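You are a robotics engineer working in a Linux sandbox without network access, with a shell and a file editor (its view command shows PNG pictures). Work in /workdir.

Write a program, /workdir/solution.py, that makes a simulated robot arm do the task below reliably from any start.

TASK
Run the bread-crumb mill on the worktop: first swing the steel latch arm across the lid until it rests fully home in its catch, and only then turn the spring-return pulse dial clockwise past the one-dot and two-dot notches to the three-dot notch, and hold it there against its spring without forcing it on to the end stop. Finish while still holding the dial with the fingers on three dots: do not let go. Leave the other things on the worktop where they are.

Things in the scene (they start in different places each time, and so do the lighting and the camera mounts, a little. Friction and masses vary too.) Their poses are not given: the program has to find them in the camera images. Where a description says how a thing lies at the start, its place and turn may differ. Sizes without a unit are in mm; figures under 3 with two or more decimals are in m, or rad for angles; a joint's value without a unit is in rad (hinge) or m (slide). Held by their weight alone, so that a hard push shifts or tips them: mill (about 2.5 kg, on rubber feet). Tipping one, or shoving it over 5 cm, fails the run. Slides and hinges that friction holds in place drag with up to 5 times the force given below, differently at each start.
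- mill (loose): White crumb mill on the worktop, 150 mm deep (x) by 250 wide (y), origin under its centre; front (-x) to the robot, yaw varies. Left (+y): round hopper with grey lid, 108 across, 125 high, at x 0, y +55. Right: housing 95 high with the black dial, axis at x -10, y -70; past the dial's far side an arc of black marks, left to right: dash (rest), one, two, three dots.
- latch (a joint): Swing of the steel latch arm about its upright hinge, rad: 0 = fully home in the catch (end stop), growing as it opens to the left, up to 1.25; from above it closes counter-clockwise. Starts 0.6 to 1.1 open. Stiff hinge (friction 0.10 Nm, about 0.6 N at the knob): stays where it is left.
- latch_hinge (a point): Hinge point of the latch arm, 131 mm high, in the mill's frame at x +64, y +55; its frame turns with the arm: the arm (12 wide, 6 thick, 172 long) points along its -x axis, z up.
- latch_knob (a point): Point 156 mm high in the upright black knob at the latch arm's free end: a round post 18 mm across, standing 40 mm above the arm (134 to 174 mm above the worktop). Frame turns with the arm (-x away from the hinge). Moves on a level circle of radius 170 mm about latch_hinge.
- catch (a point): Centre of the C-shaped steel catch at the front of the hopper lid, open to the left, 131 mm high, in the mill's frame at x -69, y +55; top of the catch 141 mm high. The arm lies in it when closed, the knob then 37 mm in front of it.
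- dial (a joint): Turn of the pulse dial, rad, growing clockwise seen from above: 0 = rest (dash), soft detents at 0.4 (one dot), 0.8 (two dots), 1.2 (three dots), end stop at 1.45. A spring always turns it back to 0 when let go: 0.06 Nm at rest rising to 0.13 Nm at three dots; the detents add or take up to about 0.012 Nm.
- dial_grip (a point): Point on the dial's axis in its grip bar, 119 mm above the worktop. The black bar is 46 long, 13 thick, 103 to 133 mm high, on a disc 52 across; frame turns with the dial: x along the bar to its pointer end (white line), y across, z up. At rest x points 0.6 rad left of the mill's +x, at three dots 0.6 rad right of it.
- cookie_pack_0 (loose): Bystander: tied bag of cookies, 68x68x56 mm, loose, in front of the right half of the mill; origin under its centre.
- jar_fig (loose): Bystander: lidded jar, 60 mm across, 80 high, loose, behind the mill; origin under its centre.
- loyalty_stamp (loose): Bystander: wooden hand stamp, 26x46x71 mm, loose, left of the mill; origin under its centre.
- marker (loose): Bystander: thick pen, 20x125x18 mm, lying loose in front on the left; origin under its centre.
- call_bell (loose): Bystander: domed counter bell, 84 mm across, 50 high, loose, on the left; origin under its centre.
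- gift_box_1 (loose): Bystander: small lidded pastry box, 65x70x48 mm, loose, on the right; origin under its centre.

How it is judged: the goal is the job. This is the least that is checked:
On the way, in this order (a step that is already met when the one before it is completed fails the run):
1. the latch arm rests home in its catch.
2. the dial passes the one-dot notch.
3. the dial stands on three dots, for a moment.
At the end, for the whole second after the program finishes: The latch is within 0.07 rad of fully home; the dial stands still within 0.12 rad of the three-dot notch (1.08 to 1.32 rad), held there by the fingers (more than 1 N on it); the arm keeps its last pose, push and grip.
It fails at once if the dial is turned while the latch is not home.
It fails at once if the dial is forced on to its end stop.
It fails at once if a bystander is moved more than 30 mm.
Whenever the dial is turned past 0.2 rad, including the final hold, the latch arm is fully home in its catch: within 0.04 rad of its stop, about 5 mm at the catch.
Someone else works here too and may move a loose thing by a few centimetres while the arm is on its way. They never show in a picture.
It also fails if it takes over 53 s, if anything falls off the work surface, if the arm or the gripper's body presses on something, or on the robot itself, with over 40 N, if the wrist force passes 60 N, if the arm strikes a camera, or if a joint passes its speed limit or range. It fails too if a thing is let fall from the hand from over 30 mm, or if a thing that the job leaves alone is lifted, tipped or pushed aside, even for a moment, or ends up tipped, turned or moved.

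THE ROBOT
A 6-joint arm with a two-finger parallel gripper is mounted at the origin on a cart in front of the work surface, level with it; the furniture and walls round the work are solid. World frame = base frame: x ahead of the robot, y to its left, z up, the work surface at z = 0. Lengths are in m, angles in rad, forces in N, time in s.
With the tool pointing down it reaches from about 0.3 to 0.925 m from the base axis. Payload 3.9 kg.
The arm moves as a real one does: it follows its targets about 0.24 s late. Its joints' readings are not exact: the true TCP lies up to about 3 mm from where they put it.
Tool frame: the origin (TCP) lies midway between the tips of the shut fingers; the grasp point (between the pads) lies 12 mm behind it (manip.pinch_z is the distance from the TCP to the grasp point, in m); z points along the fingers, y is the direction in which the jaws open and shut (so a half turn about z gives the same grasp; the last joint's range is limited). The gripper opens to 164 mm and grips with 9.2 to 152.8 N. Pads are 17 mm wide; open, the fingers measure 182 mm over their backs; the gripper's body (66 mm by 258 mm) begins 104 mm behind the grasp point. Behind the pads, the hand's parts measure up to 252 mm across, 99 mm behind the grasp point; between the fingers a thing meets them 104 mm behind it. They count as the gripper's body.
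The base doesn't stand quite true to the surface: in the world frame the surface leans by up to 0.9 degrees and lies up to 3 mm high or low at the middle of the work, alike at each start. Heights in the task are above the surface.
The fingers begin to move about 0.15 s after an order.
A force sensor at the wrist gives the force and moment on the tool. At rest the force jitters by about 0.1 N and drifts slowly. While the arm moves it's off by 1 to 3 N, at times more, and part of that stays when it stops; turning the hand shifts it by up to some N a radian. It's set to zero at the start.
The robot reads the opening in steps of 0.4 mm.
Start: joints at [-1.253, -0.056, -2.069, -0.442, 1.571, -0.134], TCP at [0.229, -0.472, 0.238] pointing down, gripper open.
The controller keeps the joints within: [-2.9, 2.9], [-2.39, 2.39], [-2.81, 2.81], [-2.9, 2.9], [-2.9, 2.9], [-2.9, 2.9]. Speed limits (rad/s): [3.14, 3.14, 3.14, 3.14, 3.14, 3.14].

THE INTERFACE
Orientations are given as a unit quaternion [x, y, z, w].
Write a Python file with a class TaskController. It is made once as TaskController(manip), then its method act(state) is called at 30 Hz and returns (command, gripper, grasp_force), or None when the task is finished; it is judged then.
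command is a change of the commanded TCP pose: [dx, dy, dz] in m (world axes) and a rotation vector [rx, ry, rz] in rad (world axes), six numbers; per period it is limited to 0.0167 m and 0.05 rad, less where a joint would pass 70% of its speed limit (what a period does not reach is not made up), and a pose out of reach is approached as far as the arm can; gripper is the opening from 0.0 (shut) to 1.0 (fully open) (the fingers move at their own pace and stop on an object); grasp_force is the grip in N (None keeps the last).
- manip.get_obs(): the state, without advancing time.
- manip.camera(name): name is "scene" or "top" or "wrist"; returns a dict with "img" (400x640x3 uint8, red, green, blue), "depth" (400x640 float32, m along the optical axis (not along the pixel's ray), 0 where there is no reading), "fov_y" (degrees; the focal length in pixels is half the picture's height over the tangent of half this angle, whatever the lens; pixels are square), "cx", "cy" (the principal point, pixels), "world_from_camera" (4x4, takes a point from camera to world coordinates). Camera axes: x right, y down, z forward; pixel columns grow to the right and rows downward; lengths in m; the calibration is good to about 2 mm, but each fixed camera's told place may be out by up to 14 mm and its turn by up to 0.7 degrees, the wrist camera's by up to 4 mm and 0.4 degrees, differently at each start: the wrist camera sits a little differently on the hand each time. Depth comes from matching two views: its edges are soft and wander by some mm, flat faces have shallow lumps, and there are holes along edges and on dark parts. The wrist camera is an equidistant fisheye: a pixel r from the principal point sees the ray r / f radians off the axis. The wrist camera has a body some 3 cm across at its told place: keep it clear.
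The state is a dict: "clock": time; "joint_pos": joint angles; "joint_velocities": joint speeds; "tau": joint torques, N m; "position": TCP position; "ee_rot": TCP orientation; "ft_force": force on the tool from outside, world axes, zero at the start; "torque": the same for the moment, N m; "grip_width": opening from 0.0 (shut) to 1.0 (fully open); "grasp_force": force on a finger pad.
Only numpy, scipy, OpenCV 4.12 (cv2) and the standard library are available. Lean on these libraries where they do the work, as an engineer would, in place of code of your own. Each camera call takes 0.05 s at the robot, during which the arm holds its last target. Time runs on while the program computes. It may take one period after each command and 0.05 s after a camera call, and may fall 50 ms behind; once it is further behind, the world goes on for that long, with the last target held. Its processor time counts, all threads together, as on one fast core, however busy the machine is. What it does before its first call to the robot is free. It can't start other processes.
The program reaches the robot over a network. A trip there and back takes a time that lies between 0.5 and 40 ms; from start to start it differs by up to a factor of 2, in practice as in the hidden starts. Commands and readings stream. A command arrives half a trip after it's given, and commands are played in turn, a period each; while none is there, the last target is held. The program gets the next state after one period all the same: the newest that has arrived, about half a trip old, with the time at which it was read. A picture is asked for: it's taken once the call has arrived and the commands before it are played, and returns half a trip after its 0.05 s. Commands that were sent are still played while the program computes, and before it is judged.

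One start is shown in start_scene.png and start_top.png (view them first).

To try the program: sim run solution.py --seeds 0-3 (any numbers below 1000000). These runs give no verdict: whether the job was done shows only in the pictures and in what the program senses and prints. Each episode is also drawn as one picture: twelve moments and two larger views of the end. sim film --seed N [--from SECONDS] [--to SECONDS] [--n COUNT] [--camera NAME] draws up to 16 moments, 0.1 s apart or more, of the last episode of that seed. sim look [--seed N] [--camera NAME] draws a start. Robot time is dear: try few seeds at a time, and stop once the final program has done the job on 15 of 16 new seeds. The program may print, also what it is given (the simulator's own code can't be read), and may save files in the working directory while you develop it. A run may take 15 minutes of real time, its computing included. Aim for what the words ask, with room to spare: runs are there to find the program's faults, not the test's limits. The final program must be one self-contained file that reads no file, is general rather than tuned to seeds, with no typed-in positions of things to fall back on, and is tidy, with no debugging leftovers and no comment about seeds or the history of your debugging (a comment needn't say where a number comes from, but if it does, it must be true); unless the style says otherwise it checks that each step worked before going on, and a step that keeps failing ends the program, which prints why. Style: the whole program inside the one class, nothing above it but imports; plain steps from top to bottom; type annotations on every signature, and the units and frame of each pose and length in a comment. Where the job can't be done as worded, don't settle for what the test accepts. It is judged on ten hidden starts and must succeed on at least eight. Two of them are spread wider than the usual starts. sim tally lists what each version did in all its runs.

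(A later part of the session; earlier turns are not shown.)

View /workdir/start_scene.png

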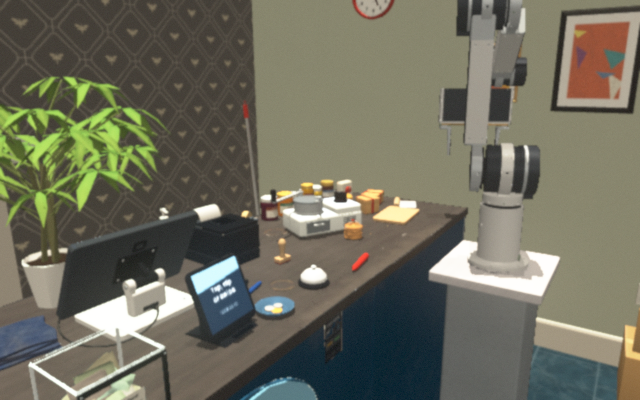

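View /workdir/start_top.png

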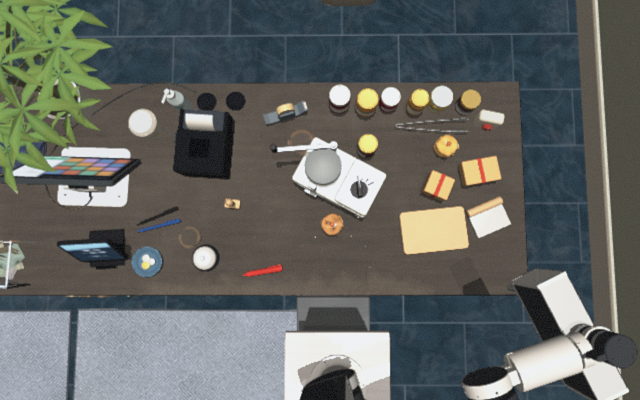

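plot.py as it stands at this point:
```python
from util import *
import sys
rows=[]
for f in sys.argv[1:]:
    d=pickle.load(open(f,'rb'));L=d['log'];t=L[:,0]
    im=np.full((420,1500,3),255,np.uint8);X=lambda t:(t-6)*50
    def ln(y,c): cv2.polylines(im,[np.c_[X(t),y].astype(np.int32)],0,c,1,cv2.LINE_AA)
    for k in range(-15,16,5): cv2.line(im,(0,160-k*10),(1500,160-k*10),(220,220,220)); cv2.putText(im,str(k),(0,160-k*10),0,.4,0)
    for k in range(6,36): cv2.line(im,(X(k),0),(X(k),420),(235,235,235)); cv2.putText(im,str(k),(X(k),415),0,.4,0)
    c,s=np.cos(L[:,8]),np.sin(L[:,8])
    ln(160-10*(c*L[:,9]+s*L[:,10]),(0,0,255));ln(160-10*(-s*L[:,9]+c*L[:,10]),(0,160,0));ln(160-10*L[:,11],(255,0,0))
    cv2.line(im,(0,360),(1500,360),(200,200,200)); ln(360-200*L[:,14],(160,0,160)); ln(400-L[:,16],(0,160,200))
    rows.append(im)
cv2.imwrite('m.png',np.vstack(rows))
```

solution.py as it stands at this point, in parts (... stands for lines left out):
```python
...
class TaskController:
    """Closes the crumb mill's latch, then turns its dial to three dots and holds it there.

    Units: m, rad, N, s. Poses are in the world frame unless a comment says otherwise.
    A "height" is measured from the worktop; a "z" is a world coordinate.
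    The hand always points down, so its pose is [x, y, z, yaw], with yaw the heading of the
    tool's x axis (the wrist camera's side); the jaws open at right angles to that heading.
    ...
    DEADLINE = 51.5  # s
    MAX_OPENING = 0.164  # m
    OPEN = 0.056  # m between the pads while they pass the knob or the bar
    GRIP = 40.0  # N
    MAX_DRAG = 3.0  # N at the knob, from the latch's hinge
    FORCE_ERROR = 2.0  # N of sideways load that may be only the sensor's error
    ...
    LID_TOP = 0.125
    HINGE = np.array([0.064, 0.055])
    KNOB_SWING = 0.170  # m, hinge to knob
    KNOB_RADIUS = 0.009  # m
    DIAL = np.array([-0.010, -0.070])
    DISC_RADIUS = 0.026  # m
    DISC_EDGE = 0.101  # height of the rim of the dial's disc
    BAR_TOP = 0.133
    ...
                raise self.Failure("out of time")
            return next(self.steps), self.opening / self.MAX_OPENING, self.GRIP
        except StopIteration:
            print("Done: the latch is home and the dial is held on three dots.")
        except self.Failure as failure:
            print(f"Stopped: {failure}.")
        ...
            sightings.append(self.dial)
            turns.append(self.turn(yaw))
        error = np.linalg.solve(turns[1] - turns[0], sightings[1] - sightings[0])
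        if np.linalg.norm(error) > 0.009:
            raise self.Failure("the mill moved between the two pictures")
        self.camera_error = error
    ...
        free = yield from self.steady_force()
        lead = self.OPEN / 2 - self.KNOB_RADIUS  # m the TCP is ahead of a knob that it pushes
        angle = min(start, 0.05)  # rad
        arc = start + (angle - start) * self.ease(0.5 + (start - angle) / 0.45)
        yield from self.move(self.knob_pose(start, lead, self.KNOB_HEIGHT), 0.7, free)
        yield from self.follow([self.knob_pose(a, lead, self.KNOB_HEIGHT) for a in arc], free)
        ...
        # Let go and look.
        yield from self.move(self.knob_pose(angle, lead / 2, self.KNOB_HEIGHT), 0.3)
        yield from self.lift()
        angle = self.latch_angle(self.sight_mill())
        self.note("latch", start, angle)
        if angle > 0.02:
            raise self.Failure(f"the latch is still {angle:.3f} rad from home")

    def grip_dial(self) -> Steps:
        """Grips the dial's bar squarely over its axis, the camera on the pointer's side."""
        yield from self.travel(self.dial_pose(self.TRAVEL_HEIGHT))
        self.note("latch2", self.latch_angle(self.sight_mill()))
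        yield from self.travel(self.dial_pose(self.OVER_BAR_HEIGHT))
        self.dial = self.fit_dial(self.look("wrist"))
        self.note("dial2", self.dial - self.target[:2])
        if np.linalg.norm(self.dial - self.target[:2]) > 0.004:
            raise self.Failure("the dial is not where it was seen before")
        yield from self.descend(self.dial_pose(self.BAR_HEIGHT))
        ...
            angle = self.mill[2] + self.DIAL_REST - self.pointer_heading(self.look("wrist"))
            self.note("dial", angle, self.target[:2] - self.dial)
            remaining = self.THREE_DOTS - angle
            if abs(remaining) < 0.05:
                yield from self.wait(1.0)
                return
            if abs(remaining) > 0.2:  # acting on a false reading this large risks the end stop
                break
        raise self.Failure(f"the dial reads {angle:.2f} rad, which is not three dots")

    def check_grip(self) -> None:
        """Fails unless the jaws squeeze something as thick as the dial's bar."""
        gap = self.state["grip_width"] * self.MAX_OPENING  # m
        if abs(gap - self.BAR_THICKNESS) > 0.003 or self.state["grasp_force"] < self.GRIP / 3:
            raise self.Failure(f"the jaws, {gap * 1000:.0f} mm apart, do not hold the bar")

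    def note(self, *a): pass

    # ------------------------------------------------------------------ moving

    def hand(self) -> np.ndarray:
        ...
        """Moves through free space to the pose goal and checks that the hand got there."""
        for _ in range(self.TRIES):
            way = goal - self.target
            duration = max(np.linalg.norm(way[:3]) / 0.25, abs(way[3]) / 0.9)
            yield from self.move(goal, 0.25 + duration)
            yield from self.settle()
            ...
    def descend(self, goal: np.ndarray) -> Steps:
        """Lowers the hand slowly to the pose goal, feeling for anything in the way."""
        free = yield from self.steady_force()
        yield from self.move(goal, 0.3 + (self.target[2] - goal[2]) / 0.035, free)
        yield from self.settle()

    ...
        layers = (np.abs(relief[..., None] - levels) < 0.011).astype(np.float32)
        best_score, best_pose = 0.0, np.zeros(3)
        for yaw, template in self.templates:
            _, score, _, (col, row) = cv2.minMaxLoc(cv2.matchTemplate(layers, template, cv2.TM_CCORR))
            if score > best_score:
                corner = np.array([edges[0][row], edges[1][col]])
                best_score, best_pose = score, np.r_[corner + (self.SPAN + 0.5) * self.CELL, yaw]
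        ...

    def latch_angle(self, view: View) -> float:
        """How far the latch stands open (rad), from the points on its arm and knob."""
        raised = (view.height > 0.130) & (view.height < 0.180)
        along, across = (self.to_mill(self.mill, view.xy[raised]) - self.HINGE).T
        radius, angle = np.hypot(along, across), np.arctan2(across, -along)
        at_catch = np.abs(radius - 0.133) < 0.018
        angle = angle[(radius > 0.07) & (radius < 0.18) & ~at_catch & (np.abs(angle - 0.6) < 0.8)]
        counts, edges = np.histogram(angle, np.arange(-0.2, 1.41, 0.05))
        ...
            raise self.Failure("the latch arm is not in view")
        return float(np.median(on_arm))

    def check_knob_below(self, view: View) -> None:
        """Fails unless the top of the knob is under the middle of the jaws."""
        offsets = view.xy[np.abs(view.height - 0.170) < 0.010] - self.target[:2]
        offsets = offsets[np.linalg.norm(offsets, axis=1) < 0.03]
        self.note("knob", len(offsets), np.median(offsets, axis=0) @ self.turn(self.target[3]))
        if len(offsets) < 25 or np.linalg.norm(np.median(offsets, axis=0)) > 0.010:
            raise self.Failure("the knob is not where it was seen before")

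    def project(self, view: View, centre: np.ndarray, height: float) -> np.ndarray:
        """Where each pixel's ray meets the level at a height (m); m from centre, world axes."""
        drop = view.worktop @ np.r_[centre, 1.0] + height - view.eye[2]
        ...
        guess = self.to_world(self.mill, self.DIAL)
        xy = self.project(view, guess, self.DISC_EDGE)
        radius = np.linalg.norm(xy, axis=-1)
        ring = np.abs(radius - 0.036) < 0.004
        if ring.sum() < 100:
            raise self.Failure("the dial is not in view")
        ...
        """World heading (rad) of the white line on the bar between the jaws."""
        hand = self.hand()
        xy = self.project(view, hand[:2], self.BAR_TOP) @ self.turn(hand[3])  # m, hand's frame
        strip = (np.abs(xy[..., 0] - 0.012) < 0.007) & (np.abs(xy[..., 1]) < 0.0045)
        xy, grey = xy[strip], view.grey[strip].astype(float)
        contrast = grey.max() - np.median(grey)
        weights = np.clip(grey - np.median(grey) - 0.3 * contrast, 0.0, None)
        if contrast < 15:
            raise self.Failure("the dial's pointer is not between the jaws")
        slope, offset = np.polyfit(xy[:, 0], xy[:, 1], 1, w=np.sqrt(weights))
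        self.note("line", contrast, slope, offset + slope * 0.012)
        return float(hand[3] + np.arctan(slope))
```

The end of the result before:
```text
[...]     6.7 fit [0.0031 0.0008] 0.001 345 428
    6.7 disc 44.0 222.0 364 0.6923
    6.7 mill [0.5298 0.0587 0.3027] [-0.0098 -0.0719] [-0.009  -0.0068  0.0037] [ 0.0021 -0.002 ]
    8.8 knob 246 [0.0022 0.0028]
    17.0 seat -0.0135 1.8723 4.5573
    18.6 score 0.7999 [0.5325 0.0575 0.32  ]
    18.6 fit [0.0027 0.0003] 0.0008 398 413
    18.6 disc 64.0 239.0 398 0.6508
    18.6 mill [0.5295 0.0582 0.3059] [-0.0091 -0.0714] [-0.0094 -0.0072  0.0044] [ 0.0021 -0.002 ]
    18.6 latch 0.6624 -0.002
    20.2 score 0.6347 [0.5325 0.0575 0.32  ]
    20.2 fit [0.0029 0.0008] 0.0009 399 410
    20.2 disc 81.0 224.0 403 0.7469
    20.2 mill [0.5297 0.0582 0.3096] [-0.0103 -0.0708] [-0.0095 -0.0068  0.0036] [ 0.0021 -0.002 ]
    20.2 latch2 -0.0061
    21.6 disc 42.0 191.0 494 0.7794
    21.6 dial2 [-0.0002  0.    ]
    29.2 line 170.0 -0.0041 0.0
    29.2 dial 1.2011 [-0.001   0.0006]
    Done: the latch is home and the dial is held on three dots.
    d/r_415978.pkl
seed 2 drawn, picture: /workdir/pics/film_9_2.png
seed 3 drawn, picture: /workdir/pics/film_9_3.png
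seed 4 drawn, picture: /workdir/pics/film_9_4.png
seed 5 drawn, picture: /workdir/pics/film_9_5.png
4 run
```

```bash
cd /workdir; python3 plot.py d/r_428598.pkl d/r_442863.pkl d/r_438790.pkl d/r_415978.pkl
```

View /workdir/m.png

View /workdir/pics/film_9_4.png

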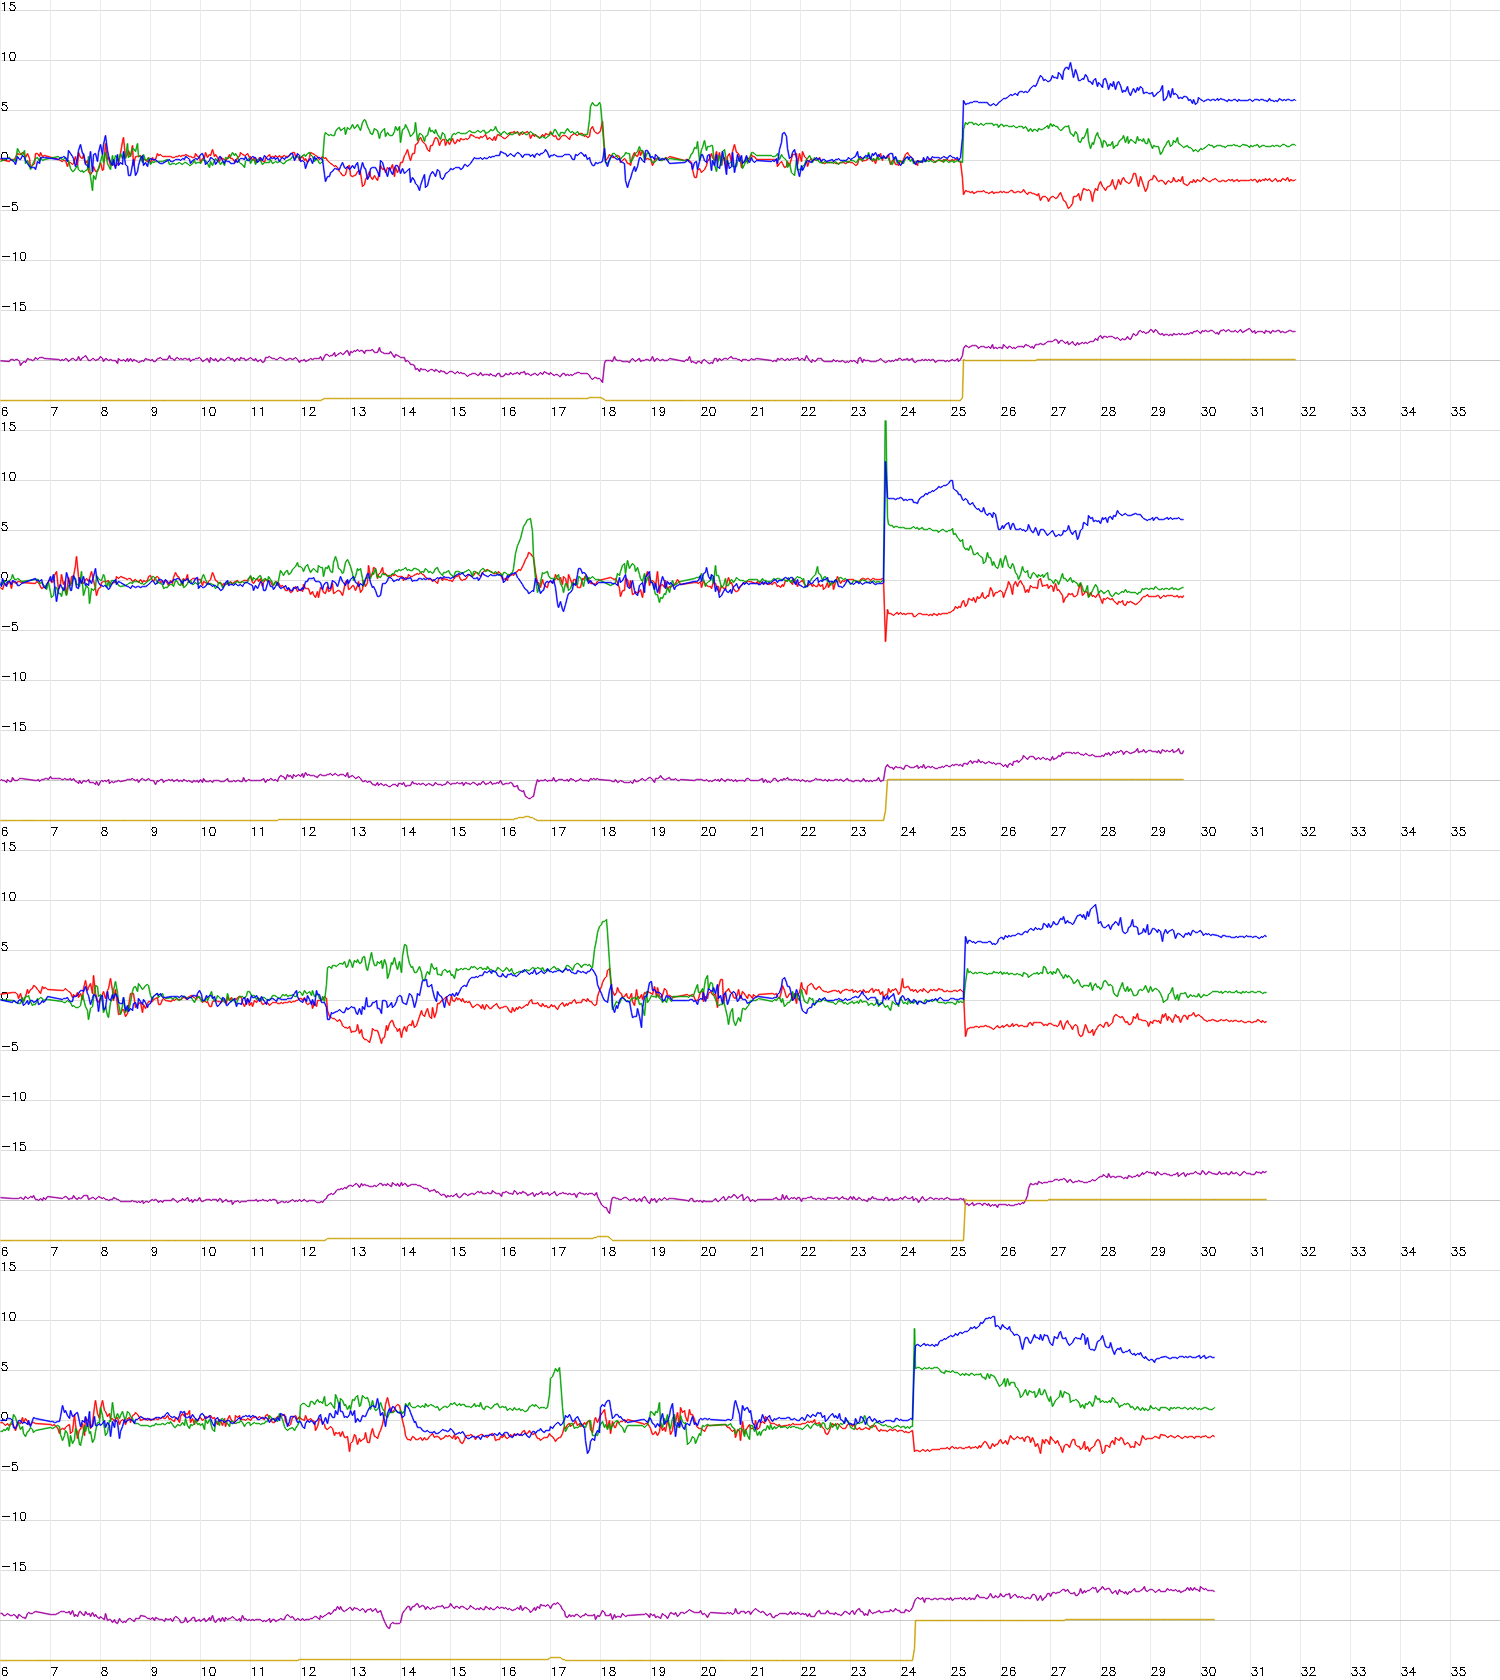

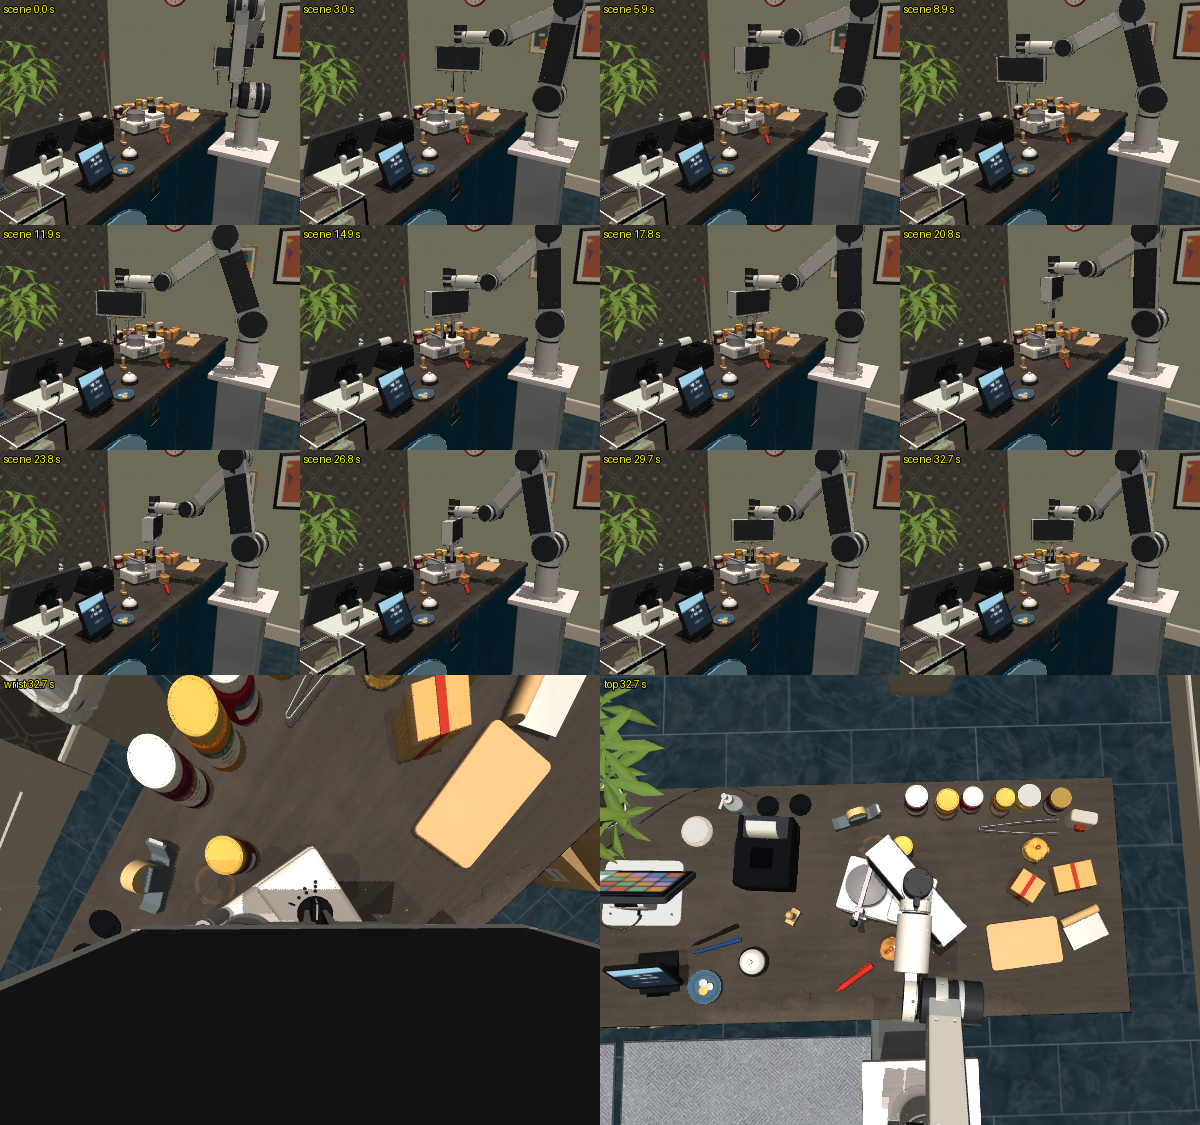

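```bash
cd /workdir; python3 - <<'E'
import re
s=open('solution.py').read()
s=s.replace('''        yield from self.travel(self.dial_pose(self.TRAVEL_HEIGHT))
        self.note("latch2", self.latch_angle(self.sight_mill()))
''','''        self.dial = self.to_world(self.mill, self.DIAL)
        yield from self.travel(self.dial_pose(self.TRAVEL_HEIGHT))
        self.check_latch_home(self.sight_mill())
''')
s=s.replace('''        angle = self.latch_angle(self.sight_mill())
        self.note("latch", start, angle)
        if angle > 0.02:
            raise self.Failure(f"the latch is still {angle:.3f} rad from home")
''','''        self.check_latch_home(self.sight_mill())
''')
s=s.replace('''    def check_grip(self)''','''    def check_latch_home(self, view: View) -> None:
        """Fails unless the picture shows the latch arm in its catch."""
        angle = self.latch_angle(view)
        if angle > 0.02:
            raise self.Failure(f"the latch is {angle:.3f} rad from home")
        print(f"The latch is home ({angle:+.3f} rad).")

    def check_grip(self)''')
a=s.index("    def check_knob_below"); b=s.index("    def project")
k=s[a:b]; s=s[:a]+s[b:]; s=s.replace("    def check_latch_home",k+"    def check_latch_home")
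s=s.replace("    def check_knob_below","    # ------------------------------------------------------------------ checks\n\n    def check_knob_below")
s=s.replace('''            if abs(remaining) < 0.05:
''','''            if abs(remaining) < 0.05:
                print(f"The dial is on three dots ({angle:.3f} rad).")
''')
s=s.replace('print("Done: the latch is home and the dial is held on three dots.")','print("Done; still holding the dial.")')
s=s.replace("    def note(self, *a): pass\n\n","")
s=re.sub(r" *self\.note\(.*\n","",s)
s=s.replace("GRIP = 40.0  # N","GRIP = 28.0  # N")
s=s.replace("slope, offset = np.polyfit(xy[:, 0], xy[:, 1], 1, w=np.sqrt(weights))","slope = np.polyfit(xy[:, 0], xy[:, 1], 1, w=np.sqrt(weights))[0]")
s=s.replace('''        contrast = grey.max() - np.median(grey)
        weights = np.clip(grey - np.median(grey) - 0.3 * contrast, 0.0, None)
        if contrast < 15:
            raise self.Failure("the dial's pointer is not between the jaws")
''','''        contrast = grey.max() - np.median(grey)
        if contrast < 15:
            raise self.Failure("the dial's pointer is not between the jaws")
        weights = np.clip(grey - np.median(grey) - 0.3 * contrast, 0.0, None)
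''')
s=s.replace('''            _, score, _, (col, row) = cv2.minMaxLoc(cv2.matchTemplate(layers, template, cv2.TM_CCORR))
''','''            scores = cv2.matchTemplate(layers, template, cv2.TM_CCORR)
            _, score, _, (col, row) = cv2.minMaxLoc(scores)
''')
s=s.replace('''    Units: m, rad, N, s. Poses are in the world frame unless a comment says otherwise.
''','''    Units: m, rad, N, s, for bare numbers too. Poses and points are in the world frame unless a
    comment says otherwise.
''')
s=s.replace("at_catch = np.abs(radius - 0.133) < 0.018","at_catch = np.abs(radius - self.CATCH_SWING) < 0.018  # m")
s=s.replace("    KNOB_RADIUS = 0.009  # m\n","    KNOB_RADIUS = 0.009  # m\n    CATCH_SWING = 0.133  # m, hinge to catch\n")
s=s.replace("(view.height < 0.180)\n","(view.height < 0.180)  # m, above the lid\n")
s=s.replace('''        if np.linalg.norm(error) > 0.009:''','''        if np.linalg.norm(error) > 0.009:  # m, more than the camera can be out by''')
s=s.replace("self.target[:2]) > 0.004:","self.target[:2]) > 0.004:  # m")
s=s.replace("        if angle > 0.02:","        if angle > 0.02:  # rad")
s=s.replace("abs(way[3]) / 0.9)","abs(way[3]) / 0.9)  # m/s, rad/s")
s=s.replace("/ 0.035, free)","/ 0.035, free)  # m/s")
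s=s.replace("(start - angle) / 0.45)","(start - angle) / 0.45)  # rad")
s=s.replace("< 0.010] - self.target[:2]","< 0.010] - self.target[:2]  # m, world")
s=s.replace("ring = np.abs(radius - 0.036) < 0.004","ring = np.abs(radius - 0.036) < 0.004  # m, the housing just outside the disc")
s=s.replace("(np.abs(xy[..., 1]) < 0.0045)","(np.abs(xy[..., 1]) < 0.0045)  # bar's top")
open('solution.py','w').write(s)
E
awk 'length>100' solution.py; cat solution.py
cat > inj.txt <<'E'

_Base=TaskController
class TaskController(_Base):
    """Fault injection: chosen wrist pictures show the world shifted, as if it moved afterwards."""
    def __init__(s,m):
        s.n=0
        class W:
            def camera(w,name):
                c=dict(m.camera(name)); T=c['world_from_camera'].copy()
                if name=='top':
                    s.mode=int(T[0,3]*1e6)==442863; print('mode',s.mode)
                sh={0:(0.04,-0.03),1:(0.02,0.02),5:(-0.02,0.03)} if s.mode else {5:(0.03,0.03)}
                if s.n in sh and s.mode: T[:2,3]+=sh[s.n]
                if not s.mode and s.cur=='grip' and not s.done: T[:2,3]+=(0.03,0.03); s.done=True
                s.n+=1; c['world_from_camera']=T; return c
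        s.cur='';s.done=False;s.short=True
        super().__init__(W())
    def grip_dial(s):
        s.cur='grip'; yield from super().grip_dial()
    def close_latch(s):
        s.MAX_DRAG=3.0
        if not s.mode and s.short:
            s.short=False; g=super().close_latch(); sf=s.steady_force; k=[0]
            def fake():
                r=yield from sf(); k[0]+=1
                if k[0]==3: s.MAX_DRAG=-99; r=r-np.r_[s.turn(s.mill[2])[:,1],0]*20
                return r
            s.steady_force=fake
            try: yield from g
            finally: del s.steady_force
        else: yield from super().close_latch()
E
cat solution.py inj.txt > inj.py; sim run inj.py --seeds 3-4
```

```text
from typing import Any, Callable, Generator, Iterator, NamedTuple, Optional

import cv2
import numpy as np
from scipy.optimize import least_squares
from scipy.spatial.transform import Rotation
from scipy.stats import binned_statistic_2d


class TaskController:
    """Closes the crumb mill's latch, then turns its dial to three dots and holds it there.

    Units: m, rad, N, s, for bare numbers too. Poses and points are in the world frame unless a
    comment says otherwise.
    A "height" is measured from the worktop; a "z" is a world coordinate.
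    The hand always points down, so its pose is [x, y, z, yaw], with yaw the heading of the
    tool's x axis (the wrist camera's side); the jaws open at right angles to that heading.
    """

    Steps = Iterator[np.ndarray]  # yields one TCP command per control period

    class Failure(Exception):
        """A step did not work; the message says why."""

    class View(NamedTuple):
        """What one picture shows, pixel by pixel."""

        xy: np.ndarray  # m, world
        height: np.ndarray  # m above the worktop, NaN where there is no reading
        worktop: np.ndarray  # plane z = [x, y, 1] @ worktop; m, world
        grey: np.ndarray  # brightness, 0 to 255
        eye: np.ndarray  # camera position; m, world
        rays: np.ndarray  # viewing directions, world axes

    PERIOD = 1 / 30  # s
    TRIES = 3  # attempts at a step before giving up
    DEADLINE = 51.5  # s
    MAX_OPENING = 0.164  # m
    OPEN = 0.056  # m between the pads while they pass the knob or the bar
    GRIP = 28.0  # N
    MAX_DRAG = 3.0  # N at the knob, from the latch's hinge
    FORCE_ERROR = 2.0  # N of sideways load that may be only the sensor's error
    BUMP_FORCE = 10.0  # N, more than the latch's drag and the sensor's error together
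    CREEP_SPEED = 0.004  # m/s of the knob on the last stretch into the catch
    GIVE = 0.0001  # m/s per N; small, as the contact is stiff and the arm lags
    CELL = 0.005  # m, grid of the height map in which the mill is searched for
    SPAN = 34  # cells from the centre of a mill template to its edge

    # The mill. Positions in m in the mill's frame, heights in m above the worktop.
    BASE_HALF = np.array([0.075, 0.125])
    BASE_TOP = 0.073
    HOUSING = np.array([0.0, -0.070])
    HOUSING_HALF = np.array([0.068, 0.050])
    HOUSING_TOP = 0.095
    LID = np.array([0.0, 0.055])
    LID_RADIUS = 0.054
    LID_TOP = 0.125
    HINGE = np.array([0.064, 0.055])
    KNOB_SWING = 0.170  # m, hinge to knob
    KNOB_RADIUS = 0.009  # m
    CATCH_SWING = 0.133  # m, hinge to catch
    DIAL = np.array([-0.010, -0.070])
    DISC_RADIUS = 0.026  # m
    DISC_EDGE = 0.101  # height of the rim of the dial's disc
    BAR_TOP = 0.133
    BAR_THICKNESS = 0.013  # m
    DIAL_REST = 0.6  # rad, heading of the pointer at rest in the mill's frame
    THREE_DOTS = 1.2  # rad clockwise from rest

    # The hand pose, in the mill's frame, from which the wrist camera sees the whole mill.
    SURVEY_SPOT = np.array([-0.075, 0.0])  # m
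    SURVEY_YAW = 0.3  # rad

    # Heights of the TCP, in m above the worktop.
    SURVEY_HEIGHT = 0.250
    TRAVEL_HEIGHT = 0.215  # clear of the knob, the mill's highest part
    OVER_KNOB_HEIGHT = 0.195  # for a last look just above the knob
    KNOB_HEIGHT = 0.150  # pads beside the knob, tips above the arm and the catch
    OVER_BAR_HEIGHT = 0.152  # for a last look just above the grip bar
    BAR_HEIGHT = 0.112  # pads beside the grip bar, tips above its disc

    def __init__(self, manip: Any) -> None:
        self.manip = manip
        self.state: dict = {}
        self.target = np.zeros(4)  # commanded hand pose
        self.opening = self.OPEN  # m, commanded gap between the pads
        self.camera_error = np.zeros(2)  # m, told minus true wrist camera place, hand's frame
        self.mill = np.zeros(3)  # [x, y, yaw] as last seen
        self.dial = np.zeros(2)  # the dial's axis as last seen
        self.worktop = np.zeros(3)  # plane z = [x, y, 1] @ worktop
        self.unloaded = np.zeros(3)  # N, world axes: the wrist force just before gripping the dial
        self.templates = [(yaw, self.mill_template(yaw)) for yaw in np.arange(-1.28, 1.3, 0.08)]
        self.steps = self.job()

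    def act(self, state: dict) -> Optional[tuple[np.ndarray, float, float]]:
        """One control period: the next command, or None once the job is over."""
        self.state = state
        try:
            if state["clock"] > self.DEADLINE:
                raise self.Failure("out of time")
            return next(self.steps), self.opening / self.MAX_OPENING, self.GRIP
        except StopIteration:
            print("Done; still holding the dial.")
        except self.Failure as failure:
            print(f"Stopped: {failure}.")
        return None

    # ------------------------------------------------------------------ the job

    def job(self) -> Steps:
        """The whole task, in order."""
        self.target = self.hand()
        yield from self.attempt("finding the mill", self.find_mill)
        yield from self.attempt("calibrating the wrist camera", self.calibrate_camera)
        yield from self.attempt("closing the latch", self.close_latch)
        yield from self.attempt("gripping the dial", self.grip_dial)
        yield from self.turn_dial()

    def attempt(self, name: str, step: Callable[[], Steps]) -> Steps:
        """Runs a step; when it fails, lifts the hand clear and runs it again."""
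        for _ in range(self.TRIES):
            try:
                yield from step()
                return
            except self.Failure as failure:
                print(f"{self.state['clock']:.1f} s: {name} failed: {failure}")
                yield from self.lift()
        raise self.Failure(f"{name} failed {self.TRIES} times")

    def find_mill(self) -> Steps:
        """Finds the mill roughly with the top camera."""
        yield from self.wait(0.1)
        self.mill = self.search_mill(self.look("top"))

    def calibrate_camera(self) -> Steps:
        """Measures the wrist camera's sideways error, which turns along with the hand.

        The dial is sighted twice from one spot, with only the hand turned in between.
        """
        spot = self.to_world(self.mill, self.SURVEY_SPOT)
        sightings, turns = [], []
        for yaw in self.mill[2] + np.array([-0.9, self.SURVEY_YAW]):
            yield from self.travel(self.pose(spot, self.SURVEY_HEIGHT, yaw))
            self.sight_mill()
            sightings.append(self.dial)
            turns.append(self.turn(yaw))
        error = np.linalg.solve(turns[1] - turns[0], sightings[1] - sightings[0])
        if np.linalg.norm(error) > 0.009:  # m, more than the camera can be out by
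            raise self.Failure("the mill moved between the two pictures")
        self.camera_error = error

    def close_latch(self) -> Steps:
        """Straddles the knob with open jaws and pushes it round its arc with one pad.

        The knob is not clamped, so that a small error in the arc cannot drag the mill along.
        """
        # Read the latch from above, then go down round the knob.
        spot = self.to_world(self.mill, self.SURVEY_SPOT)
        yield from self.travel(self.pose(spot, self.SURVEY_HEIGHT, self.mill[2] + self.SURVEY_YAW))
        start = self.latch_angle(self.sight_mill())
        yield from self.travel(self.knob_pose(start, 0.0, self.OVER_KNOB_HEIGHT))
        self.check_knob_below(self.look("wrist"))
        yield from self.descend(self.knob_pose(start, 0.0, self.KNOB_HEIGHT))

        # Bring the pad to the knob and swing the arm until it is nearly home.
        free = yield from self.steady_force()
        lead = self.OPEN / 2 - self.KNOB_RADIUS  # m the TCP is ahead of a knob that it pushes
        angle = min(start, 0.05)  # rad
        arc = start + (angle - start) * self.ease(0.5 + (start - angle) / 0.45)  # rad
        yield from self.move(self.knob_pose(start, lead, self.KNOB_HEIGHT), 0.7, free)
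        yield from self.follow([self.knob_pose(a, lead, self.KNOB_HEIGHT) for a in arc], free)

        # Creep on until the end stop pushes back clearly harder than the hinge drags.
        left = np.r_[self.turn(self.mill[2])[:, 1], 0.0]  # the mill's +y in world axes
        drag = ((yield from self.steady_force()) - free) @ left  # N
        seated = max(drag + 2.5, self.MAX_DRAG + 1.5)  # N
        while (self.state["ft_force"] - free) @ left < seated and angle > -0.045:
            angle -= self.CREEP_SPEED * self.PERIOD / self.KNOB_SWING
            yield self.command(self.knob_pose(angle, lead, self.KNOB_HEIGHT))

        # Let go and look.
        yield from self.move(self.knob_pose(angle, lead / 2, self.KNOB_HEIGHT), 0.3)
        yield from self.lift()
        self.check_latch_home(self.sight_mill())

    def grip_dial(self) -> Steps:
        """Grips the dial's bar squarely over its axis, the camera on the pointer's side."""
        self.dial = self.to_world(self.mill, self.DIAL)
        yield from self.travel(self.dial_pose(self.TRAVEL_HEIGHT))
        self.check_latch_home(self.sight_mill())
        yield from self.travel(self.dial_pose(self.OVER_BAR_HEIGHT))
        self.dial = self.fit_dial(self.look("wrist"))
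        if np.linalg.norm(self.dial - self.target[:2]) > 0.004:  # m
            raise self.Failure("the dial is not where it was seen before")
        yield from self.descend(self.dial_pose(self.BAR_HEIGHT))

        self.unloaded = yield from self.steady_force()
        self.opening = 0.0
        for _ in range(round(1.5 / self.PERIOD)):
            yield self.command(self.target + self.give())
        self.check_grip()

    def turn_dial(self) -> Steps:
        """Turns the gripped dial to three dots, reads its pointer, and keeps holding it."""
        remaining = self.THREE_DOTS  # rad, clockwise
        for _ in range(self.TRIES):
            for share in np.diff(self.ease(0.6 + abs(remaining) / 0.4), prepend=0.0):
                yield self.command(self.target + self.give() - [0.0, 0.0, 0.0, share * remaining])
            yield from self.settle()
            self.check_grip()
            angle = self.mill[2] + self.DIAL_REST - self.pointer_heading(self.look("wrist"))
            remaining = self.THREE_DOTS - angle
            if abs(remaining) < 0.05:
                print(f"The dial is on three dots ({angle:.3f} rad).")
                yield from self.wait(1.0)
                return
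            if abs(remaining) > 0.2:  # acting on a false reading this large risks the end stop
                break
        raise self.Failure(f"the dial reads {angle:.2f} rad, which is not three dots")

    # ------------------------------------------------------------------ checks

    def check_knob_below(self, view: View) -> None:
        """Fails unless the top of the knob is under the middle of the jaws."""
        offsets = view.xy[np.abs(view.height - 0.170) < 0.010] - self.target[:2]  # m, world
        offsets = offsets[np.linalg.norm(offsets, axis=1) < 0.03]
        if len(offsets) < 25 or np.linalg.norm(np.median(offsets, axis=0)) > 0.010:
            raise self.Failure("the knob is not where it was seen before")

    def check_latch_home(self, view: View) -> None:
        """Fails unless the picture shows the latch arm in its catch."""
        angle = self.latch_angle(view)
        if angle > 0.02:  # rad
            raise self.Failure(f"the latch is {angle:.3f} rad from home")
        print(f"The latch is home ({angle:+.3f} rad).")

    def check_grip(self) -> None:
        """Fails unless the jaws squeeze something as thick as the dial's bar."""
        gap = self.state["grip_width"] * self.MAX_OPENING  # m
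        if abs(gap - self.BAR_THICKNESS) > 0.003 or self.state["grasp_force"] < self.GRIP / 3:
            raise self.Failure(f"the jaws, {gap * 1000:.0f} mm apart, do not hold the bar")

    # ------------------------------------------------------------------ moving

    def hand(self) -> np.ndarray:
        """The measured hand pose [x, y, z, yaw]."""
        heading = Rotation.from_quat(self.state["ee_rot"]).apply([1.0, 0.0, 0.0])
        return np.r_[self.state["position"], np.arctan2(heading[1], heading[0])]

    def pose(self, xy: np.ndarray, height: float, yaw: float) -> np.ndarray:
        """The hand pose at a height (m) above the worktop point xy (m, world)."""
        return np.r_[xy, self.worktop @ np.r_[xy, 1.0] + height, yaw]

    def knob_pose(self, angle: float, lead: float, height: float) -> np.ndarray:
        """The hand pose lead (m) ahead of the knob, with the latch angle (rad) open."""
        local = self.HINGE - self.turn(-angle) @ [self.KNOB_SWING, lead]
        return self.pose(self.to_world(self.mill, local), height, self.mill[2] - angle)

    def dial_pose(self, height: float) -> np.ndarray:
        """The hand pose on the dial's axis at a height (m), square to the bar at rest."""
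        return self.pose(self.dial, height, self.mill[2] + self.DIAL_REST)

    def command(self, pose: np.ndarray) -> np.ndarray:
        """Makes pose the target and returns the TCP command that takes it there."""
        change, self.target = pose - self.target, pose
        return np.r_[change[:3], 0.0, 0.0, change[3]]

    def ease(self, duration: float) -> np.ndarray:
        """Progress up to 1, period by period over duration (s), starting and ending gently."""
        time = np.linspace(0.0, 1.0, round(duration / self.PERIOD) + 1)[1:]
        return time * time * (3 - 2 * time)

    def wait(self, duration: float) -> Steps:
        """Holds the target for duration (s)."""
        for _ in range(round(duration / self.PERIOD)):
            yield np.zeros(6)

    def settle(self) -> Steps:
        """Waits until the arm has caught up with its target, or for 1 s if it does not."""
        for _ in range(round(1.0 / self.PERIOD)):
            if np.all(np.abs(self.hand() - self.target) < [0.0006, 0.0006, 0.0006, 0.003]):
                return
            yield np.zeros(6)

    def steady_force(self) -> Generator[np.ndarray, None, np.ndarray]:
        """Holds still briefly and returns the mean wrist force (N, world axes)."""
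        readings = []
        for _ in range(6):
            yield np.zeros(6)
            readings.append(self.state["ft_force"])
        return np.mean(readings, axis=0)

    def follow(self, path: list[np.ndarray], free: Optional[np.ndarray] = None) -> Steps:
        """Leads the hand through a path of poses, one per period, and lets it catch up.

        Given free, the force read out of contact (N), it backs off and fails on a bump.
        """
        trail = []
        for pose in path + path[-1:] * 6:
            trail.append(self.hand())
            if free is not None and np.linalg.norm(self.state["ft_force"] - free) > self.BUMP_FORCE:
                yield self.command(trail[max(len(trail) - 5, 0)])
                raise self.Failure("the hand bumped into something")
            yield self.command(pose)

    def move(self, goal: np.ndarray, duration: float, free: Optional[np.ndarray] = None) -> Steps:
        """Leads the hand straight to the pose goal in duration (s); free as in follow."""
        path = [self.target + progress * (goal - self.target) for progress in self.ease(duration)]
        yield from self.follow(path, free)

    def travel(self, goal: np.ndarray) -> Steps:
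        """Moves through free space to the pose goal and checks that the hand got there."""
        for _ in range(self.TRIES):
            way = goal - self.target
            duration = max(np.linalg.norm(way[:3]) / 0.25, abs(way[3]) / 0.9)  # m/s, rad/s
            yield from self.move(goal, 0.25 + duration)
            yield from self.settle()
            if np.all(np.abs(self.hand() - goal) < [0.002, 0.002, 0.002, 0.01]):
                return
            self.target = self.hand()  # the robot drops whatever part of a command it cannot follow
        raise self.Failure("the arm cannot reach its goal")

    def descend(self, goal: np.ndarray) -> Steps:
        """Lowers the hand slowly to the pose goal, feeling for anything in the way."""
        free = yield from self.steady_force()
        yield from self.move(goal, 0.3 + (self.target[2] - goal[2]) / 0.035, free)  # m/s
        yield from self.settle()

    def lift(self) -> Steps:
        """Opens the jaws and raises the hand straight up, clear of the mill."""
        if self.opening < self.OPEN:
            self.opening = self.OPEN
            yield from self.wait(0.8)
        clear = self.pose(self.target[:2], self.TRAVEL_HEIGHT, self.target[3])
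        yield from self.travel(np.maximum(self.target, clear))

    def give(self) -> np.ndarray:
        """One period's pose change that yields to a sideways load from the gripped dial."""
        load = (self.state["ft_force"] - self.unloaded)[:2]  # N
        excess = load * (1 - self.FORCE_ERROR / max(np.linalg.norm(load), self.FORCE_ERROR))
        return np.r_[excess * self.GIVE * self.PERIOD, 0.0, 0.0]

    # ------------------------------------------------------------------ seeing

    def sight_mill(self) -> View:
        """Takes a wrist picture and updates the worktop, the mill's pose and the dial's axis."""
        view = self.look("wrist")
        self.mill = self.search_mill(view)
        self.mill = self.fit_mill(view, self.mill)
        self.worktop = view.worktop
        self.dial = self.fit_dial(view)
        return view

    @staticmethod
    def turn(angle: float) -> np.ndarray:
        """2x2 counter-clockwise rotation by angle (rad)."""
        return np.array([[np.cos(angle), -np.sin(angle)], [np.sin(angle), np.cos(angle)]])

    def to_world(self, mill: np.ndarray, xy: np.ndarray) -> np.ndarray:
        """Points (m) from the mill's frame to the world; mill is its pose [x, y, yaw]."""
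        return mill[:2] + xy @ self.turn(mill[2]).T

    def to_mill(self, mill: np.ndarray, xy: np.ndarray) -> np.ndarray:
        """Points (m) from the world to the mill's frame; mill is its pose [x, y, yaw]."""
        return (xy - mill[:2]) @ self.turn(mill[2])

    def look(self, camera: str) -> View:
        """Takes a picture and measures every pixel against the worktop."""
        shot = self.manip.camera(camera)
        depth, pose = shot["depth"], shot["world_from_camera"]
        rows, cols = np.indices(depth.shape, dtype=np.float32)
        focal = depth.shape[0] / 2 / np.tan(np.radians(shot["fov_y"]) / 2)  # pixels
        u, v = (cols - shot["cx"]) / focal, (rows - shot["cy"]) / focal
        eye = pose[:3, 3].copy()
        if camera == "wrist":
            off_axis = np.clip(np.hypot(u, v), 1e-6, 1.5)  # rad
            stretch = np.tan(off_axis) / off_axis
            u, v = u * stretch, v * stretch
            eye[:2] -= self.turn(self.hand()[3]) @ self.camera_error
        rays = np.dstack([u, v, np.ones_like(u)]) @ pose[:3, :3].T
        points = eye + rays * np.where(depth > 0, depth, np.nan)[..., None]

        sample = points[::4, ::4].reshape(-1, 3)
        sample = sample[self.in_reach(sample[:, :2]) & (np.abs(sample[:, 2]) < 0.05)]
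        if len(sample) < 200:
            raise self.Failure(f"the {camera} camera does not see the worktop")
        design = np.c_[sample[:, :2], np.ones(len(sample))]
        worktop = np.array([0.0, 0.0, np.median(sample[:, 2])])
        for band in (0.015, 0.008, 0.004):  # m
            near = np.abs(design @ worktop - sample[:, 2]) < band
            worktop = np.linalg.lstsq(design[near], sample[near, 2], rcond=None)[0]
        height = points[..., 2] - points[..., :2] @ worktop[:2] - worktop[2]
        grey = cv2.cvtColor(shot["img"], cv2.COLOR_RGB2GRAY)
        return self.View(points[..., :2], height, worktop, grey, eye, rays)

    @staticmethod
    def in_reach(xy: np.ndarray) -> np.ndarray:
        """Which points (m, world) lie ahead of the robot and within its reach."""
        return (xy[..., 0] > 0.25) & (np.hypot(xy[..., 0], xy[..., 1]) < 0.925)

    @staticmethod
    def box_distance(xy: np.ndarray, half: np.ndarray) -> np.ndarray:
        """Signed distance (m) from the edge of a centred rectangle, negative inside."""
        return (np.abs(xy) - half).max(axis=-1)

    def mill_template(self, yaw: float) -> np.ndarray:
        """The mill from above at a yaw (rad): weights for worktop, base, housing and lid."""
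        steps = np.arange(-self.SPAN, self.SPAN + 1) * self.CELL
        local = np.dstack(np.meshgrid(steps, steps, indexing="ij")) @ self.turn(yaw)
        outside = self.box_distance(local, self.BASE_HALF)
        housing = self.box_distance(local - self.HOUSING, self.HOUSING_HALF) < 0
        lid = np.linalg.norm(local - self.LID, axis=-1) < self.LID_RADIUS
        around, base = (outside > 0) & (outside < 0.025), (outside < 0) & ~housing & ~lid
        parts = np.dstack([around, base, housing, lid])
        return (parts / parts.sum(axis=(0, 1)) * [0.1, 0.2, 0.35, 0.35]).astype(np.float32)

    def search_mill(self, view: View) -> np.ndarray:
        """Rough mill pose [x, y, yaw]: where its stepped shape best matches the height map."""
        seen = self.in_reach(view.xy)
        edges = np.arange(0.15, 1.05, self.CELL), np.arange(-0.7, 0.7, self.CELL)  # m, world
        relief = binned_statistic_2d(*view.xy[seen].T, view.height[seen], "mean", edges).statistic
        levels = np.array([0.0, self.BASE_TOP, self.HOUSING_TOP, self.LID_TOP])
        layers = (np.abs(relief[..., None] - levels) < 0.011).astype(np.float32)
        best_score, best_pose = 0.0, np.zeros(3)
        for yaw, template in self.templates:
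            scores = cv2.matchTemplate(layers, template, cv2.TM_CCORR)
            _, score, _, (col, row) = cv2.minMaxLoc(scores)
            if score > best_score:
                corner = np.array([edges[0][row], edges[1][col]])
                best_score, best_pose = score, np.r_[corner + (self.SPAN + 0.5) * self.CELL, yaw]
        if best_score < 0.45:
            raise self.Failure(f"no mill in the picture (best match {best_score:.2f})")
        return best_pose

    def fit_mill(self, view: View, guess: np.ndarray) -> np.ndarray:
        """Exact mill pose [x, y, yaw], from the outlines of its lid and its housing."""

        def outline(top: float) -> np.ndarray:
            solid = cv2.medianBlur((view.height > top - 0.007).astype(np.uint8), 5)
            rim = solid > cv2.erode(solid, np.ones((3, 3), np.uint8))
            return view.xy[rim & (np.abs(view.height - top + 0.003) < 0.006)]

        def lid_error(mill: np.ndarray, xy: np.ndarray) -> np.ndarray:
            return np.linalg.norm(self.to_mill(mill, xy) - self.LID, axis=1) - self.LID_RADIUS

        def housing_error(mill: np.ndarray, xy: np.ndarray) -> np.ndarray:
            return self.box_distance(self.to_mill(mill, xy) - self.HOUSING, self.HOUSING_HALF)

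        def errors(fit: np.ndarray) -> np.ndarray:
            return np.r_[lid_error(fit, lid) + fit[3], housing_error(fit, housing) + fit[4]]

        lid, housing = outline(self.LID_TOP), outline(self.HOUSING_TOP)
        lid = lid[np.abs(lid_error(guess, lid)) < 0.015]
        housing = housing[np.abs(housing_error(guess, housing)) < 0.015]
        if min(len(lid), len(housing)) < 80:
            raise self.Failure("too little of the mill's outline is in view")
        fit = np.r_[guess, 0.002, 0.002]  # the pose, and by how much (m) each outline is shrunk
        for scale in (0.004, 0.001):  # m
            fit = least_squares(errors, fit, loss="cauchy", f_scale=scale).x
        if np.median(np.abs(errors(fit))) > 0.002:
            raise self.Failure("the outline in view is not the mill's")
        return fit[:3]

    def latch_angle(self, view: View) -> float:
        """How far the latch stands open (rad), from the points on its arm and knob."""
        raised = (view.height > 0.130) & (view.height < 0.180)  # m, above the lid
        along, across = (self.to_mill(self.mill, view.xy[raised]) - self.HINGE).T
        radius, angle = np.hypot(along, across), np.arctan2(across, -along)
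        at_catch = np.abs(radius - self.CATCH_SWING) < 0.018  # m
        angle = angle[(radius > 0.07) & (radius < 0.18) & ~at_catch & (np.abs(angle - 0.6) < 0.8)]
        counts, edges = np.histogram(angle, np.arange(-0.2, 1.41, 0.05))
        on_arm = angle[np.abs(angle - edges[counts.argmax()] - 0.025) < 0.13]
        if len(on_arm) < 60:
            raise self.Failure("the latch arm is not in view")
        return float(np.median(on_arm))

    def project(self, view: View, centre: np.ndarray, height: float) -> np.ndarray:
        """Where each pixel's ray meets the level at a height (m); m from centre, world axes."""
        drop = view.worktop @ np.r_[centre, 1.0] + height - view.eye[2]
        return view.eye[:2] + view.rays[..., :2] / view.rays[..., 2:] * drop - centre

    def fit_dial(self, view: View) -> np.ndarray:
        """The dial's axis (m, world), from the edge of its black disc on the white housing."""

        def errors(shift: np.ndarray) -> np.ndarray:
            return np.linalg.norm(edge - shift, axis=1) - self.DISC_RADIUS

        guess = self.to_world(self.mill, self.DIAL)
        xy = self.project(view, guess, self.DISC_EDGE)
        radius = np.linalg.norm(xy, axis=-1)
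        ring = np.abs(radius - 0.036) < 0.004  # m, the housing just outside the disc
        if ring.sum() < 100:
            raise self.Failure("the dial is not in view")
        black, white = np.median(view.grey[radius < 0.02]), np.percentile(view.grey[ring], 35)
        dark = (view.grey < (black + white) / 2).astype(np.uint8)
        rim = cv2.morphologyEx(dark, cv2.MORPH_GRADIENT, np.ones((3, 3), np.uint8)) > 0
        edge = xy[rim & (np.abs(radius - self.DISC_RADIUS) < 0.006)]
        if len(edge) < 100:
            raise self.Failure("the edge of the dial cannot be made out")
        fit = least_squares(errors, np.zeros(2), loss="cauchy", f_scale=0.001)
        if np.mean(np.abs(fit.fun) < 0.0015) < 0.35:
            raise self.Failure("the edge in view is not the dial's")
        return guess + fit.x

    def pointer_heading(self, view: View) -> float:
        """World heading (rad) of the white line on the bar between the jaws."""
        hand = self.hand()
        xy = self.project(view, hand[:2], self.BAR_TOP) @ self.turn(hand[3])  # m, hand's frame
        strip = (np.abs(xy[..., 0] - 0.012) < 0.007) & (np.abs(xy[..., 1]) < 0.0045)  # bar's top
        xy, grey = xy[strip], view.grey[strip].astype(float)
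        contrast = grey.max() - np.median(grey)
        if contrast < 15:
            raise self.Failure("the dial's pointer is not between the jaws")
        weights = np.clip(grey - np.median(grey) - 0.3 * contrast, 0.0, None)
        slope = np.polyfit(xy[:, 0], xy[:, 1], 1, w=np.sqrt(weights))[0]
        return float(hand[3] + np.arctan(slope))
seed 3: ran (40.64 s, 1.63 s of it while the program computed)
  peaks (forces smoothed over 0.04 s; joint_speed as a share of its limit): {'wrist_N': 11.79, 'joint_speed': 0.45}
  printed:
    mode True
    5.5 s: calibrating the wrist camera failed: the mill moved between the two pictures
    13.6 s: closing the latch failed: the knob is not where it was seen before
    The latch is home (-0.008 rad).
    The latch is home (-0.009 rad).
    The dial is on three dots (1.190 rad).
    Done; still holding the dial.
seed 4: ran (45.14 s, 1.76 s of it while the program computed)
  peaks (forces smoothed over 0.04 s; joint_speed as a share of its limit): {'wrist_N': 9.57, 'joint_speed': 0.42}
  printed:
    mode False
    17.0 s: closing the latch failed: the latch is 0.052 rad from home
    The latch is home (-0.005 rad).
    The latch is home (-0.013 rad).
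    31.9 s: gripping the dial failed: the edge in view is not the dial's
    The latch is home (-0.010 rad).
    The dial is on three dots (1.201 rad).
    Done; still holding the dial.
seed 3 drawn, picture: /workdir/pics/film_11_3.png
seed 4 drawn, picture: /workdir/pics/film_11_4.png
2 run
```

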